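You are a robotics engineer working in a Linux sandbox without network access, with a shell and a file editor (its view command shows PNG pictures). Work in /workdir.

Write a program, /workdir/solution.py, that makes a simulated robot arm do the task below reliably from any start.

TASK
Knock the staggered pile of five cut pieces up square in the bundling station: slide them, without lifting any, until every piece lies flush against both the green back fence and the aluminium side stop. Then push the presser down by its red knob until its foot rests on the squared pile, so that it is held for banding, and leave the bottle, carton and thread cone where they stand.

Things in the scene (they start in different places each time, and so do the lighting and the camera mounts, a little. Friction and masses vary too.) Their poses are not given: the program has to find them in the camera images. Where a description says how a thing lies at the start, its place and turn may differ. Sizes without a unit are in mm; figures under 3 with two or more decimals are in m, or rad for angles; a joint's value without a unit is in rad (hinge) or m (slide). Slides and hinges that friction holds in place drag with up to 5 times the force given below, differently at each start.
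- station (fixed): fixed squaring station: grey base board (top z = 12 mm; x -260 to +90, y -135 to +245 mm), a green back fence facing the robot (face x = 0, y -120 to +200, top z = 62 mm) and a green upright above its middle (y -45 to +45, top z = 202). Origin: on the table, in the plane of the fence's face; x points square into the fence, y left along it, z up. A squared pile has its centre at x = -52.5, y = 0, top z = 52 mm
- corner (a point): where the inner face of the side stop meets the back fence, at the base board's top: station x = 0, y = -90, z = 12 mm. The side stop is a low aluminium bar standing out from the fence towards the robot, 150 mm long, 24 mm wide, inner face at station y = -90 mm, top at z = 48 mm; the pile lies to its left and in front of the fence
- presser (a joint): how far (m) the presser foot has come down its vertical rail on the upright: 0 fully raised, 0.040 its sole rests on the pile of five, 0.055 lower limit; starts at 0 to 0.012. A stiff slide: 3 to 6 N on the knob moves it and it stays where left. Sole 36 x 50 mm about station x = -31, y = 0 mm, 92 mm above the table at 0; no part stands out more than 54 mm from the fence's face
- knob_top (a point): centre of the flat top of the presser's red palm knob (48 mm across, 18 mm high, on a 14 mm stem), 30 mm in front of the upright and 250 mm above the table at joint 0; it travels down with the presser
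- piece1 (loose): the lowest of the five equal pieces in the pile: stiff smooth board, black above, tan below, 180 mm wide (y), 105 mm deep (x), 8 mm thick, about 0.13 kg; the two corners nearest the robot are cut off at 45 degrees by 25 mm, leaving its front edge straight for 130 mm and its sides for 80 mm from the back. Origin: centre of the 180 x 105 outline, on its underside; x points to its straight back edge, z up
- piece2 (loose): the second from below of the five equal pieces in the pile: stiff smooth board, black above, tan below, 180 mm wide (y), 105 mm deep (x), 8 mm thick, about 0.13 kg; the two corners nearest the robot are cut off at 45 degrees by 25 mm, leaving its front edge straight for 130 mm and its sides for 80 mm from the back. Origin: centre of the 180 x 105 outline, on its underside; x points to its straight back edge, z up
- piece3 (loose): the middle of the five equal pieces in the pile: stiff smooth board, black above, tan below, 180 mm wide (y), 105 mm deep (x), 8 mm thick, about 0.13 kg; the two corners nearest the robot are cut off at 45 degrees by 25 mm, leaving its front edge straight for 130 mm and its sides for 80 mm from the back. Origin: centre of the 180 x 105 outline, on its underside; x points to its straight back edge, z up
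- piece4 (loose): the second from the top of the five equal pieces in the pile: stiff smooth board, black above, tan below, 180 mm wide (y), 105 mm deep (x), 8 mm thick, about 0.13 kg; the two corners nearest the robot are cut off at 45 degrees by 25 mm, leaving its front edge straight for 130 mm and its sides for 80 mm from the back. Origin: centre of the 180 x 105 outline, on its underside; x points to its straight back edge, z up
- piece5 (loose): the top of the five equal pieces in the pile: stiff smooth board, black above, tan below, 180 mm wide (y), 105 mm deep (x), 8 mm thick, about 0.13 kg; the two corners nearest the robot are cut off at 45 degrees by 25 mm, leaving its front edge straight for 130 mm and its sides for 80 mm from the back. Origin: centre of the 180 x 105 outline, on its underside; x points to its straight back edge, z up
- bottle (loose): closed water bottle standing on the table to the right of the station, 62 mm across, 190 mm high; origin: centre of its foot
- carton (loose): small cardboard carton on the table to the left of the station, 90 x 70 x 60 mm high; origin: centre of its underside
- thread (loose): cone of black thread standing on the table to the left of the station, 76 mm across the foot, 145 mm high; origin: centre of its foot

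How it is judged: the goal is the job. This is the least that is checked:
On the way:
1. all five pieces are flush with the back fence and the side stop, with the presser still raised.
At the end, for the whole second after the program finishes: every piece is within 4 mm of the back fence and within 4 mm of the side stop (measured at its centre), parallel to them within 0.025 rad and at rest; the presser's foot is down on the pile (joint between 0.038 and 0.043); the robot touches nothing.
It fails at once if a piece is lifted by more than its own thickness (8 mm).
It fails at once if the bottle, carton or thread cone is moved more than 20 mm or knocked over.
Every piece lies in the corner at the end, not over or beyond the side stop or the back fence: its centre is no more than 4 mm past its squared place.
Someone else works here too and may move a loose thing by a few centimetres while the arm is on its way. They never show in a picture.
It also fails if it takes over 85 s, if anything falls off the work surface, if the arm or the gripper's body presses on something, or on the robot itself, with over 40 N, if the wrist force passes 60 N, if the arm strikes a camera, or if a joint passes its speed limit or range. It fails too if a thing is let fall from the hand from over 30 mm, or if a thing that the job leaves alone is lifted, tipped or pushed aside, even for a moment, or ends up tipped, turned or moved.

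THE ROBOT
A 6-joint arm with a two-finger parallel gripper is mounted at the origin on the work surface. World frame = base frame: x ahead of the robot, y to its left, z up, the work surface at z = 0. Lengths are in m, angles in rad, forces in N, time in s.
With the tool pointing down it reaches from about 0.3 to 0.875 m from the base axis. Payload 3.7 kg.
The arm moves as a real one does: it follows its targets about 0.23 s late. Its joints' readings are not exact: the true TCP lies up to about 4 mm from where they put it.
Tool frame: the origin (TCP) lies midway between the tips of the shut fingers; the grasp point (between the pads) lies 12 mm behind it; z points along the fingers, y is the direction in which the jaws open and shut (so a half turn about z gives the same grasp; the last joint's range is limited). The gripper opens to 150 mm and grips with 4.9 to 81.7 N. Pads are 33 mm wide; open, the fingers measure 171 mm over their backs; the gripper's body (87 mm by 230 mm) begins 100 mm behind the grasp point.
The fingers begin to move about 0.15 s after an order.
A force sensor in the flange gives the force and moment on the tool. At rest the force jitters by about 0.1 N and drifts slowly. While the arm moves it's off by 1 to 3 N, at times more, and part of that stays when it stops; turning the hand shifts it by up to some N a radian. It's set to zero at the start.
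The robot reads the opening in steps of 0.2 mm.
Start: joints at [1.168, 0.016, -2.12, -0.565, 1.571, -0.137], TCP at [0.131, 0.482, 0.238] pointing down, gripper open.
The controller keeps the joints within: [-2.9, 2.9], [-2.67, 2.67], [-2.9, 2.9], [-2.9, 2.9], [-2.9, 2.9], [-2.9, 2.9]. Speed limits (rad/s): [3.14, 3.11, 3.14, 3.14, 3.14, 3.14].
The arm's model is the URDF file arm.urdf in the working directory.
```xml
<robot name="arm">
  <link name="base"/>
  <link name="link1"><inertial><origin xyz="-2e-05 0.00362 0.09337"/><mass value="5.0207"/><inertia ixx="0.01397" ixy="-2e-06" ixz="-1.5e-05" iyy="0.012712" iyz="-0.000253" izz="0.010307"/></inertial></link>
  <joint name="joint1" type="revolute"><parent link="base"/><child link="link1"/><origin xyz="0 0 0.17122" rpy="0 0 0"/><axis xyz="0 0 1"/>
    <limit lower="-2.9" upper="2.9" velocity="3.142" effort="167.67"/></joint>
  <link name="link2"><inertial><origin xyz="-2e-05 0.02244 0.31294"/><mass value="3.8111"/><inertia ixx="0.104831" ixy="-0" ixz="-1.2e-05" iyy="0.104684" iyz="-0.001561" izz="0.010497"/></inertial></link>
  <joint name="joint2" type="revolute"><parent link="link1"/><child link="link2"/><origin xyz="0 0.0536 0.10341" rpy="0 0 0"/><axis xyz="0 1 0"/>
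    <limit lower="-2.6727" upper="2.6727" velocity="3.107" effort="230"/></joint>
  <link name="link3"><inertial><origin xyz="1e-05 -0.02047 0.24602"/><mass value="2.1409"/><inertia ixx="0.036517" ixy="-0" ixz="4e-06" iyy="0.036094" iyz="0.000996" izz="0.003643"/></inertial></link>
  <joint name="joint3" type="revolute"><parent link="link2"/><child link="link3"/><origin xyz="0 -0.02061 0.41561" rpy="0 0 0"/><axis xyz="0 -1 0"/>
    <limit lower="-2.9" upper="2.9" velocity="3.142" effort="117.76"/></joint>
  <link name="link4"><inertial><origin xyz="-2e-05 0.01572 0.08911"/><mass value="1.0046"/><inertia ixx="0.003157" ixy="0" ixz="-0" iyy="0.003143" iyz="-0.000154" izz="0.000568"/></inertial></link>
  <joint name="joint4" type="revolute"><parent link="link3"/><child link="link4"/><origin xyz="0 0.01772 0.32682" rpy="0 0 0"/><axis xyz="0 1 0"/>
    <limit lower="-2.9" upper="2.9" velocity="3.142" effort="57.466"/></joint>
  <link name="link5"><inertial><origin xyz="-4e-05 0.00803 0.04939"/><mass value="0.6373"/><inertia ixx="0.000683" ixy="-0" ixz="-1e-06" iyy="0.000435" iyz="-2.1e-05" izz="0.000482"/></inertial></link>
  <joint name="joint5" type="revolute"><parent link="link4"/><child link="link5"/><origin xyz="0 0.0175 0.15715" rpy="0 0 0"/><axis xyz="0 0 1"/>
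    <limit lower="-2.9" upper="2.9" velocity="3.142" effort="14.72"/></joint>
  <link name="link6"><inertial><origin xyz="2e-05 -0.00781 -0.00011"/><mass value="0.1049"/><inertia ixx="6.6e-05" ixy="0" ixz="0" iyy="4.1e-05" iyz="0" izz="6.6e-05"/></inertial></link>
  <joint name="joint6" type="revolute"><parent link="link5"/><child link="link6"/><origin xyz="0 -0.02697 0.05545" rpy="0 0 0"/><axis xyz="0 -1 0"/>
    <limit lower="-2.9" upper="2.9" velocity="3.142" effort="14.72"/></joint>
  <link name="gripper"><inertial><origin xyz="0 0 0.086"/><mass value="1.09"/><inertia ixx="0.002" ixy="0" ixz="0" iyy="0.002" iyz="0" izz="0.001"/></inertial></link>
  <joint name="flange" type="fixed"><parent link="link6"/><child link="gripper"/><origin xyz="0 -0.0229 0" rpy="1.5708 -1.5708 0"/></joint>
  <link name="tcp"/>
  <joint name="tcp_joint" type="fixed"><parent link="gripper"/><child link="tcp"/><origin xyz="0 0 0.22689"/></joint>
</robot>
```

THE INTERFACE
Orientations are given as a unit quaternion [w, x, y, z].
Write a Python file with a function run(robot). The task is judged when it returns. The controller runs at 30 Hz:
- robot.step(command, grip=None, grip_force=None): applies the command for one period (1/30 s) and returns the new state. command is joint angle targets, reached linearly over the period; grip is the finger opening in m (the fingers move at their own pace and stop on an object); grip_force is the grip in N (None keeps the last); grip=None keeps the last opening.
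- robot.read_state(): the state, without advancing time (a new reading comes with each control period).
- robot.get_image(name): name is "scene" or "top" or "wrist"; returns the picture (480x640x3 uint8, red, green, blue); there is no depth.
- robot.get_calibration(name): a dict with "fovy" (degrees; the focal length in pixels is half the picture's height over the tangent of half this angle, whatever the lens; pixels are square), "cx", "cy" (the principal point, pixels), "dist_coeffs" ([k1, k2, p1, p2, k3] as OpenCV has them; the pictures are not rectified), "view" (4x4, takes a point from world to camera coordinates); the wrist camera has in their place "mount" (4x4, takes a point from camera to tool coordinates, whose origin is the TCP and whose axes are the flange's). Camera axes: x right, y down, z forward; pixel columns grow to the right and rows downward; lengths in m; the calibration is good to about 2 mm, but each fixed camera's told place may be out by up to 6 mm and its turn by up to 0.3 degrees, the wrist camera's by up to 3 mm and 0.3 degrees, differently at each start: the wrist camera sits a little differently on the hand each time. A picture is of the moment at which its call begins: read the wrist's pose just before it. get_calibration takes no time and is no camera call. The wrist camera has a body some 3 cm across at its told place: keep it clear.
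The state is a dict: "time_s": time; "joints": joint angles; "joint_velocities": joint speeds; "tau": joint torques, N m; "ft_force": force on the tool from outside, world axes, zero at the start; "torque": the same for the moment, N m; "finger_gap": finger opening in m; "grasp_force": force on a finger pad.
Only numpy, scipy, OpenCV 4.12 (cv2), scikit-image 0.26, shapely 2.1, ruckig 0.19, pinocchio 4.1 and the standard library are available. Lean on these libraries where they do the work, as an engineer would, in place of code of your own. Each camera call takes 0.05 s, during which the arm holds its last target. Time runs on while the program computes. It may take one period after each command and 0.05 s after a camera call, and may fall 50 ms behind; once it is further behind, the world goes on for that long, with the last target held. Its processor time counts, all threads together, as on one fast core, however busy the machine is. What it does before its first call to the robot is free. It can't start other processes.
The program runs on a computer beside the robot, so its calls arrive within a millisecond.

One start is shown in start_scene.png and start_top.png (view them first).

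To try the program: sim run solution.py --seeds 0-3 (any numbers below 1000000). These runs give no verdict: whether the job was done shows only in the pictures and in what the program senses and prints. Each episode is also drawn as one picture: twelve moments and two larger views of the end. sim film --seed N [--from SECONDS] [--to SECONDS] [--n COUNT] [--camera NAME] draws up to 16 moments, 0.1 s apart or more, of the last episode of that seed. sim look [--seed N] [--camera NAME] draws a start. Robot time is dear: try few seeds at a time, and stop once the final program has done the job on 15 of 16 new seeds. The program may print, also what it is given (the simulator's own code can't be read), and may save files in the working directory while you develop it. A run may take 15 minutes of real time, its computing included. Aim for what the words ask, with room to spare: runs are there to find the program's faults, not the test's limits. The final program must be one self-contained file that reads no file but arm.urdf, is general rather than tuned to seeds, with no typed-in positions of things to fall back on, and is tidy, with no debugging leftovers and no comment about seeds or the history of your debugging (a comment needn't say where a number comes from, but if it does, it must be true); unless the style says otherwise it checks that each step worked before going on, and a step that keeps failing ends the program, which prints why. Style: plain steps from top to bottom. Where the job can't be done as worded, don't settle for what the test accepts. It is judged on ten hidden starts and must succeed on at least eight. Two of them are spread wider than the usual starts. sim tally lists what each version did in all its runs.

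View /workdir/start_scene.png

View /workdir/start_top.png

```bash
cd /workdir; ls -la; cat arm.urdf | head -50; sim --help; nproc
```

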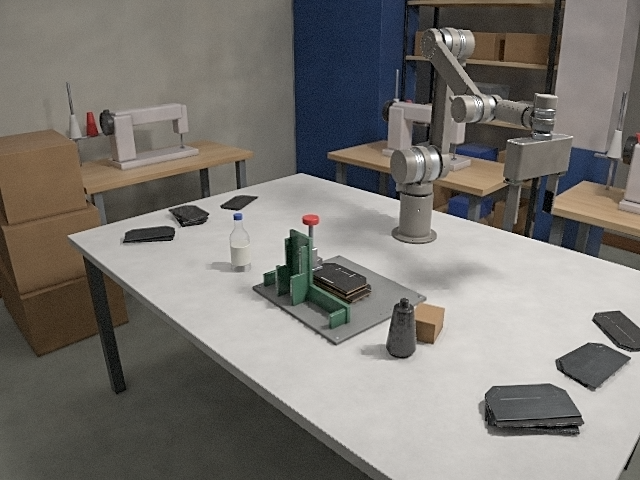

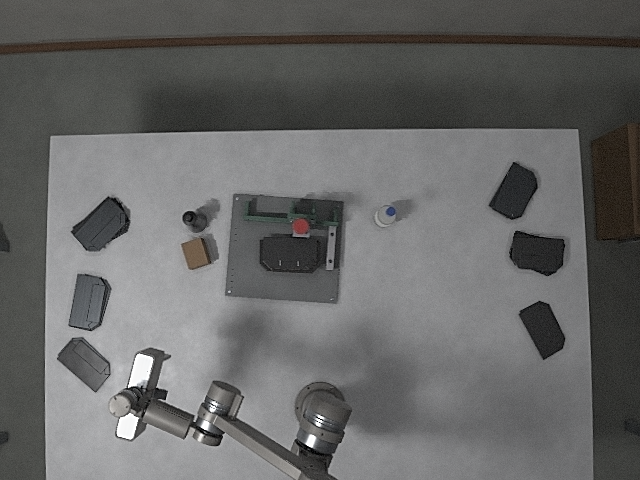

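```text
total 896
drwxr-xr-x  3 agent agent   4096 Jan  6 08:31 .
drwxr-xr-x 23 root  root    4096 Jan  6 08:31 ..
-rw-r--r--  1 agent agent   3048 Jan  1  1970 arm.urdf
drwxr-xr-x  2 agent agent   4096 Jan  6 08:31 pics
-rw-r--r--  1 agent agent 453721 Jan  1  1970 start_scene.png
-rw-r--r--  1 agent agent 442678 Jan  1  1970 start_top.png
<robot name="arm">
  <link name="base"/>
  <link name="link1"><inertial><origin xyz="-2e-05 0.00362 0.09337"/><mass value="5.0207"/><inertia ixx="0.01397" ixy="-2e-06" ixz="-1.5e-05" iyy="0.012712" iyz="-0.000253" izz="0.010307"/></inertial></link>
  <joint name="joint1" type="revolute"><parent link="base"/><child link="link1"/><origin xyz="0 0 0.17122" rpy="0 0 0"/><axis xyz="0 0 1"/>
    <limit lower="-2.9" upper="2.9" velocity="3.142" effort="167.67"/></joint>
  <link name="link2"><inertial><origin xyz="-2e-05 0.02244 0.31294"/><mass value="3.8111"/><inertia ixx="0.104831" ixy="-0" ixz="-1.2e-05" iyy="0.104684" iyz="-0.001561" izz="0.010497"/></inertial></link>
  <joint name="joint2" type="revolute"><parent link="link1"/><child link="link2"/><origin xyz="0 0.0536 0.10341" rpy="0 0 0"/><axis xyz="0 1 0"/>
    <limit lower="-2.6727" upper="2.6727" velocity="3.107" effort="230"/></joint>
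  <link name="link3"><inertial><origin xyz="1e-05 -0.02047 0.24602"/><mass value="2.1409"/><inertia ixx="0.036517" ixy="-0" ixz="4e-06" iyy="0.036094" iyz="0.000996" izz="0.003643"/></inertial></link>
  <joint name="joint3" type="revolute"><parent link="link2"/><child link="link3"/><origin xyz="0 -0.02061 0.41561" rpy="0 0 0"/><axis xyz="0 -1 0"/>
    <limit lower="-2.9" upper="2.9" velocity="3.142" effort="117.76"/></joint>
  <link name="link4"><inertial><origin xyz="-2e-05 0.01572 0.08911"/><mass value="1.0046"/><inertia ixx="0.003157" ixy="0" ixz="-0" iyy="0.003143" iyz="-0.000154" izz="0.000568"/></inertial></link>
  <joint name="joint4" type="revolute"><parent link="link3"/><child link="link4"/><origin xyz="0 0.01772 0.32682" rpy="0 0 0"/><axis xyz="0 1 0"/>
    <limit lower="-2.9" upper="2.9" velocity="3.142" effort="57.466"/></joint>
  <link name="link5"><inertial><origin xyz="-4e-05 0.00803 0.04939"/><mass value="0.6373"/><inertia ixx="0.000683" ixy="-0" ixz="-1e-06" iyy="0.000435" iyz="-2.1e-05" izz="0.000482"/></inertial></link>
  <joint name="joint5" type="revolute"><parent link="link4"/><child link="link5"/><origin xyz="0 0.0175 0.15715" rpy="0 0 0"/><axis xyz="0 0 1"/>
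    <limit lower="-2.9" upper="2.9" velocity="3.142" effort="14.72"/></joint>
  <link name="link6"><inertial><origin xyz="2e-05 -0.00781 -0.00011"/><mass value="0.1049"/><inertia ixx="6.6e-05" ixy="0" ixz="0" iyy="4.1e-05" iyz="0" izz="6.6e-05"/></inertial></link>
  <joint name="joint6" type="revolute"><parent link="link5"/><child link="link6"/><origin xyz="0 -0.02697 0.05545" rpy="0 0 0"/><axis xyz="0 -1 0"/>
    <limit lower="-2.9" upper="2.9" velocity="3.142" effort="14.72"/></joint>
  <link name="gripper"><inertial><origin xyz="0 0 0.086"/><mass value="1.09"/><inertia ixx="0.002" ixy="0" ixz="0" iyy="0.002" iyz="0" izz="0.001"/></inertial></link>
  <joint name="flange" type="fixed"><parent link="link6"/><child link="gripper"/><origin xyz="0 -0.0229 0" rpy="1.5708 -1.5708 0"/></joint>
  <link name="tcp"/>
  <joint name="tcp_joint" type="fixed"><parent link="gripper"/><child link="tcp"/><origin xyz="0 0 0.22689"/></joint>
</robot>usage: sim [-h] {run,look,film,tally} ...

positional arguments:
  {run,look,film,tally}

options:
  -h, --help            show this help message and exit
4
```

```bash
cd /workdir; sim run --help; sim look --help; sim film --help; ls pics; for s in 1 2 3 4; do sim look --seed $s --camera top; done; python3 -c "
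import cv2
for n,b in (('top',(170,170,410,350)),('scene',(220,190,460,370))):
    i=cv2.imread(f'start_{n}.png')[b[1]:b[3],b[0]:b[2]]
    cv2.imwrite(f'/tmp/z_{n}.png',cv2.resize(i,None,fx=5,fy=5,interpolation=cv2.INTER_CUBIC))
"
```

View /tmp/z_top.png

View /tmp/z_scene.png

```text
usage: sim run [-h] [--seeds SEEDS] [--film] program

positional arguments:
  program

options:
  -h, --help     show this help message and exit
  --seeds SEEDS
  --film
usage: sim look [-h] [--seed SEED] [--camera CAMERA]

options:
  -h, --help       show this help message and exit
  --seed SEED
  --camera CAMERA
usage: sim film [-h] [--seed SEED] [--from START] [--to STOP] [--n N]
                [--camera CAMERA]

options:
  -h, --help       show this help message and exit
  --seed SEED
  --from START
  --to STOP
  --n N
  --camera CAMERA
picture: /workdir/pics/look_1.png
picture: /workdir/pics/look_2.png
picture: /workdir/pics/look_3.png
picture: /workdir/pics/look_4.png
```

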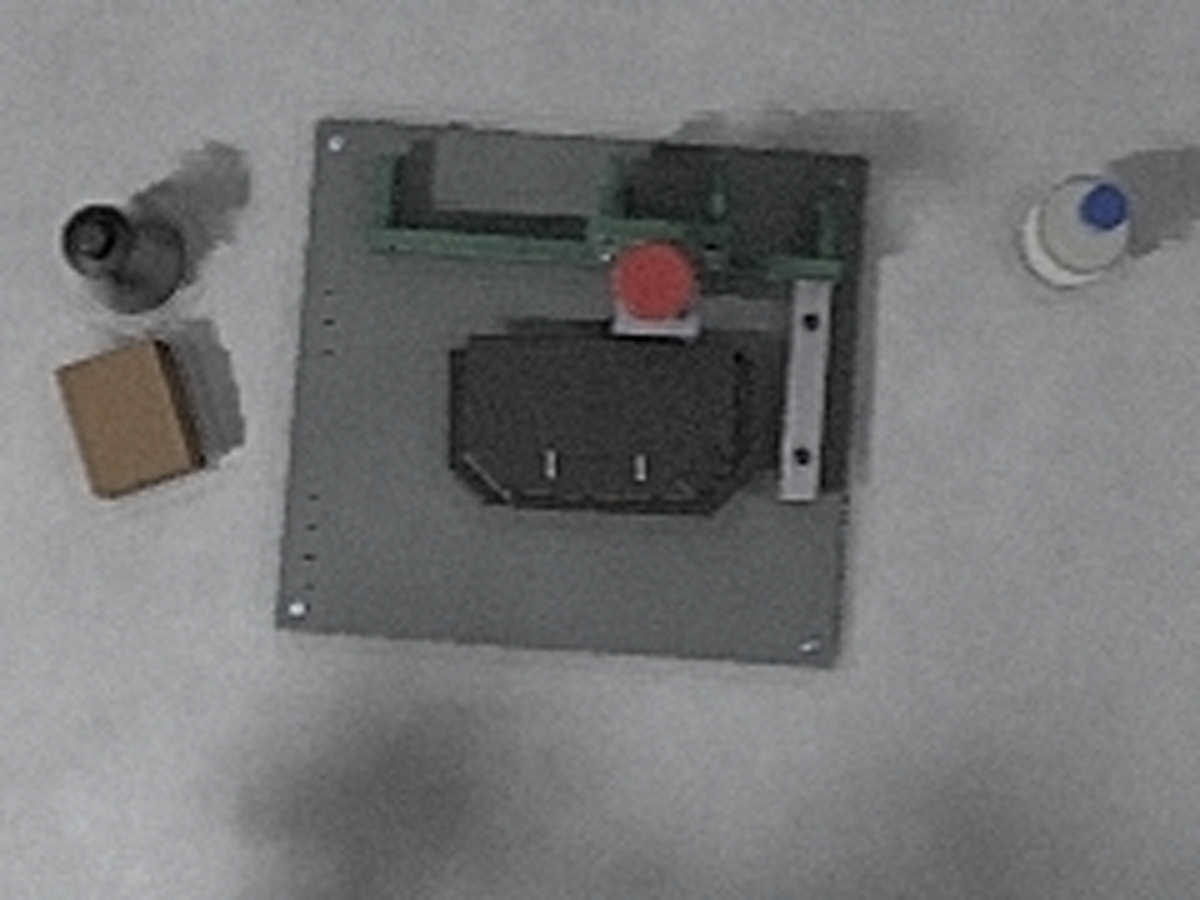

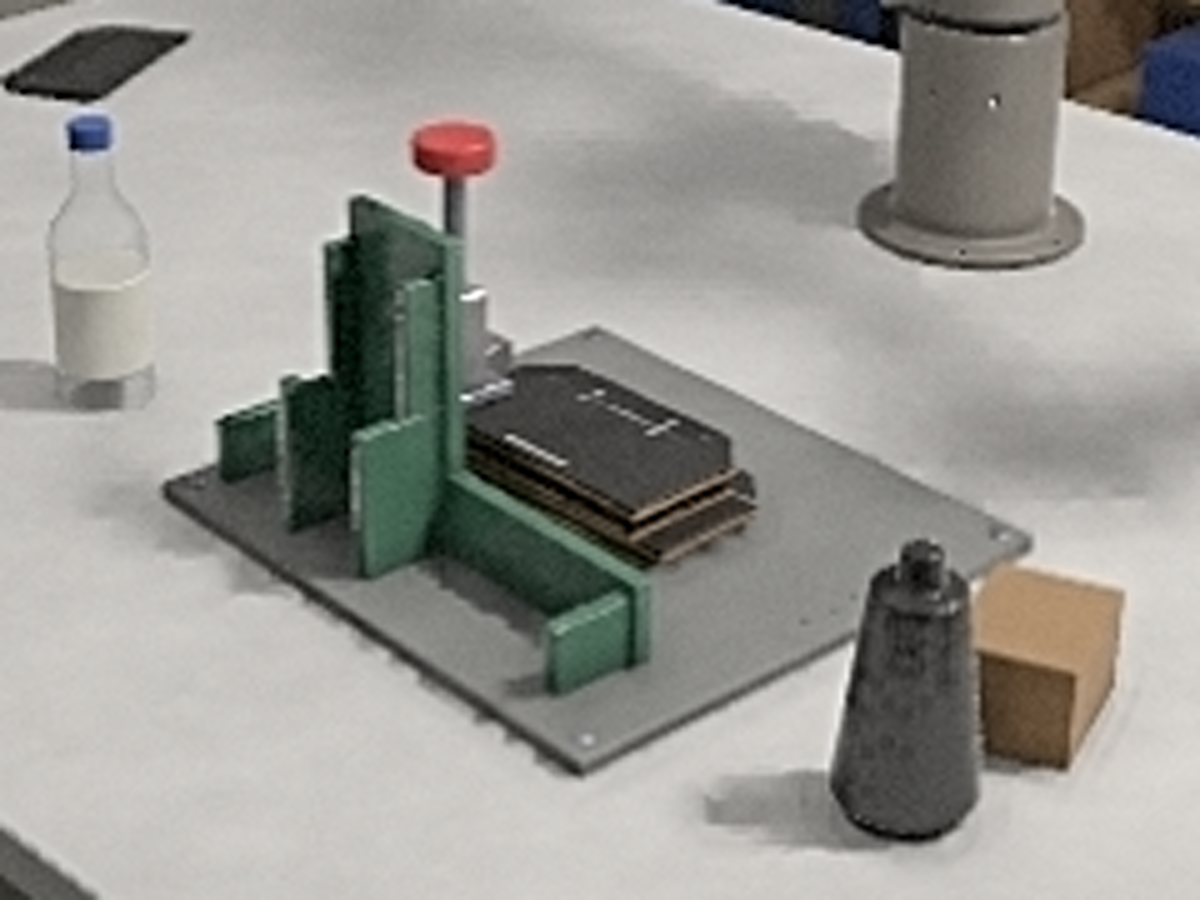

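```bash
cd /workdir; for s in 5 6 7 8 9 10 11 12; do sim look --seed $s --camera top >/dev/null; done; python3 -c "
import cv2,numpy as np
L=[]
for s in range(1,13):
    i=cv2.imread(f'pics/look_{s}.png'); sh=i.shape
    L.append(cv2.resize(i[130:360,150:450],None,fx=1.7,fy=1.7,interpolation=cv2.INTER_CUBIC))
print(sh)
cv2.imwrite('/tmp/m.png',np.vstack([np.hstack(L[k:k+3]) for k in range(0,12,3)]))
"; sim look --seed 0 --camera wrist
```

View /tmp/m.png

View /workdir/pics/look_0.png

```text
(480, 640, 3)
picture: /workdir/pics/look_13.png
```

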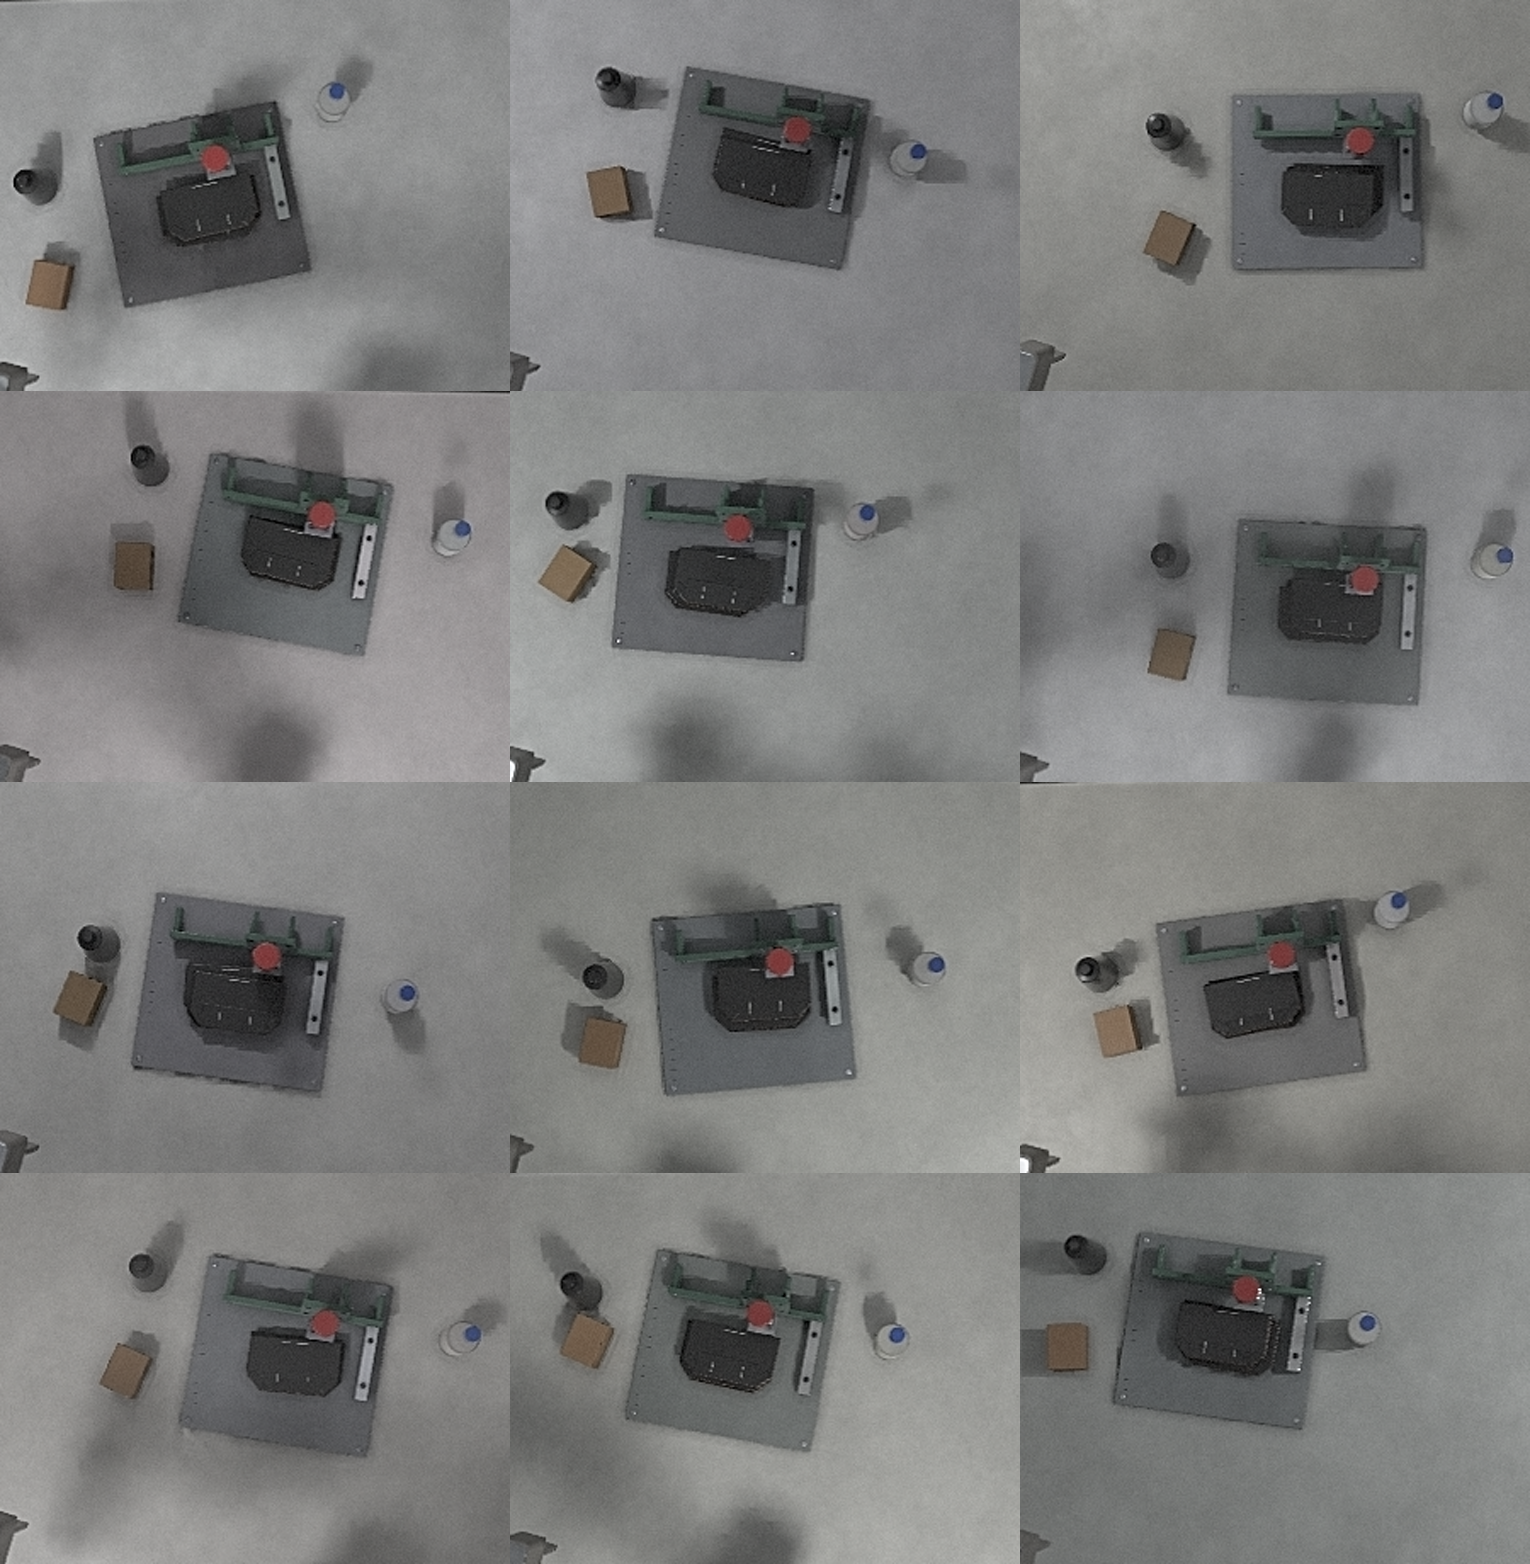

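```text
The path /workdir/pics/look_0.png does not exist. Please provide a valid path.
```

View /workdir/pics/look_13.png

```bash
cd /workdir; mkdir -p dev; cat > dev/p0.py <<'E'
import numpy as np, pickle, pinocchio as pin
def run(robot):
    np.set_printoptions(precision=4,suppress=True)
    s=robot.read_state(); print(s)
    for n in ('scene','top','wrist'): print(n,robot.get_calibration(n))
    m=pin.buildModelFromUrdf('arm.urdf'); d=m.createData()
    pin.framesForwardKinematics(m,d,np.array(s['joints'])); print(d.oMf[m.getFrameId('tcp')])
    pickle.dump({n:(robot.get_calibration(n),robot.get_image(n)) for n in ('scene','top','wrist')},open('dev/p0.pkl','wb'))
E
sim run dev/p0.py --seeds 1; ls dev
```

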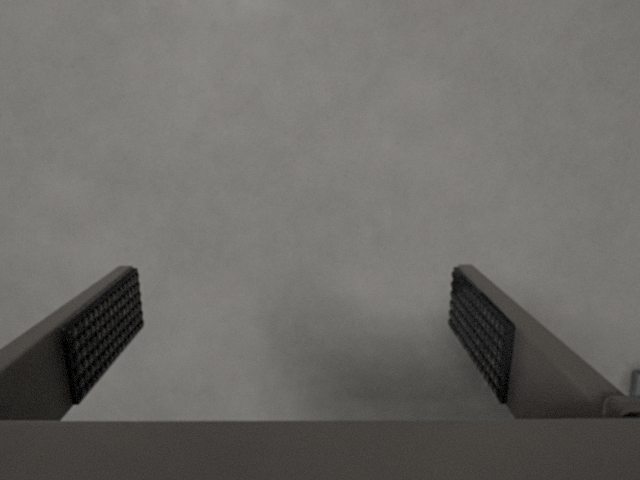

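```text
seed 1: ran (1.45 s)
  peaks (forces smoothed over 0.04 s; joint_speed as a share of its limit): {'wrist_N': 0.04, 'joint_speed': 0.0}
  printed:
    {'time_s': 0.0, 'joints': array([ 1.1682,  0.0162, -2.1196, -0.5643,  1.5708, -0.1368]), 'joint_velocities': array([-0.0002, -0.0018, -0.0013,  0.0008,  0.0021,  0.0021]), 'tau': array([  0.0061, -21.0642,  18.2249,  -4.7646,   0.0054,   0.0063]), 'ft_force': array([0., 0., 0.]), 'torque': array([0.0117, 0.0078, 0.0044]), 'grasp_force': 0.0, 'finger_gap': 0.149937}
    scene {'fovy': 50.97410986574802, 'cx': 321.9989629465471, 'cy': 234.5674294777989, 'dist_coeffs': array([-0.126,  0.   ,  0.   ,  0.   ,  0.   ]), 'view': array([[-0.7043,  0.7099,  0.0073,  0.3519],
           [ 0.2702,  0.2775, -0.9219, -0.0228],
           [-0.6565, -0.6473, -0.3873,  1.8794],
           [ 0.    ,  0.    ,  0.    ,  1.    ]])}
    top {'fovy': 47.451842581925895, 'cx': 313.1325862118856, 'cy': 236.48977084405107, 'dist_coeffs': array([-0.0955,  0.    ,  0.    ,  0.    ,  0.    ]), 'view': array([[-0.0201, -0.9998, -0.0039,  0.0408],
           [-0.9959,  0.0204, -0.0878,  0.5559],
           [ 0.0878,  0.0022, -0.9961,  1.8286],
           [ 0.    ,  0.    ,  0.    ,  1.    ]])}
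    wrist {'fovy': 56.206813213882825, 'cx': 316.0600332498048, 'cy': 236.42912909039705, 'dist_coeffs': array([-0.0114,  0.    ,  0.    ,  0.    ,  0.    ]), 'mount': array([[ 0.0009, -0.9679, -0.2512,  0.0815],
           [ 1.    ,  0.0009,  0.0001,  0.011 ],
           [ 0.0001, -0.2512,  0.9679, -0.2074],
           [ 0.    ,  0.    ,  0.    ,  1.    ]])}
      R =
        0.262684     0.964882 -0.000302055
        0.964882    -0.262684   -0.0006817
    -0.000737105 -0.000112375           -1
      p = 0.131241 0.482282 0.238275
1 run
p0.pkl
p0.py
```

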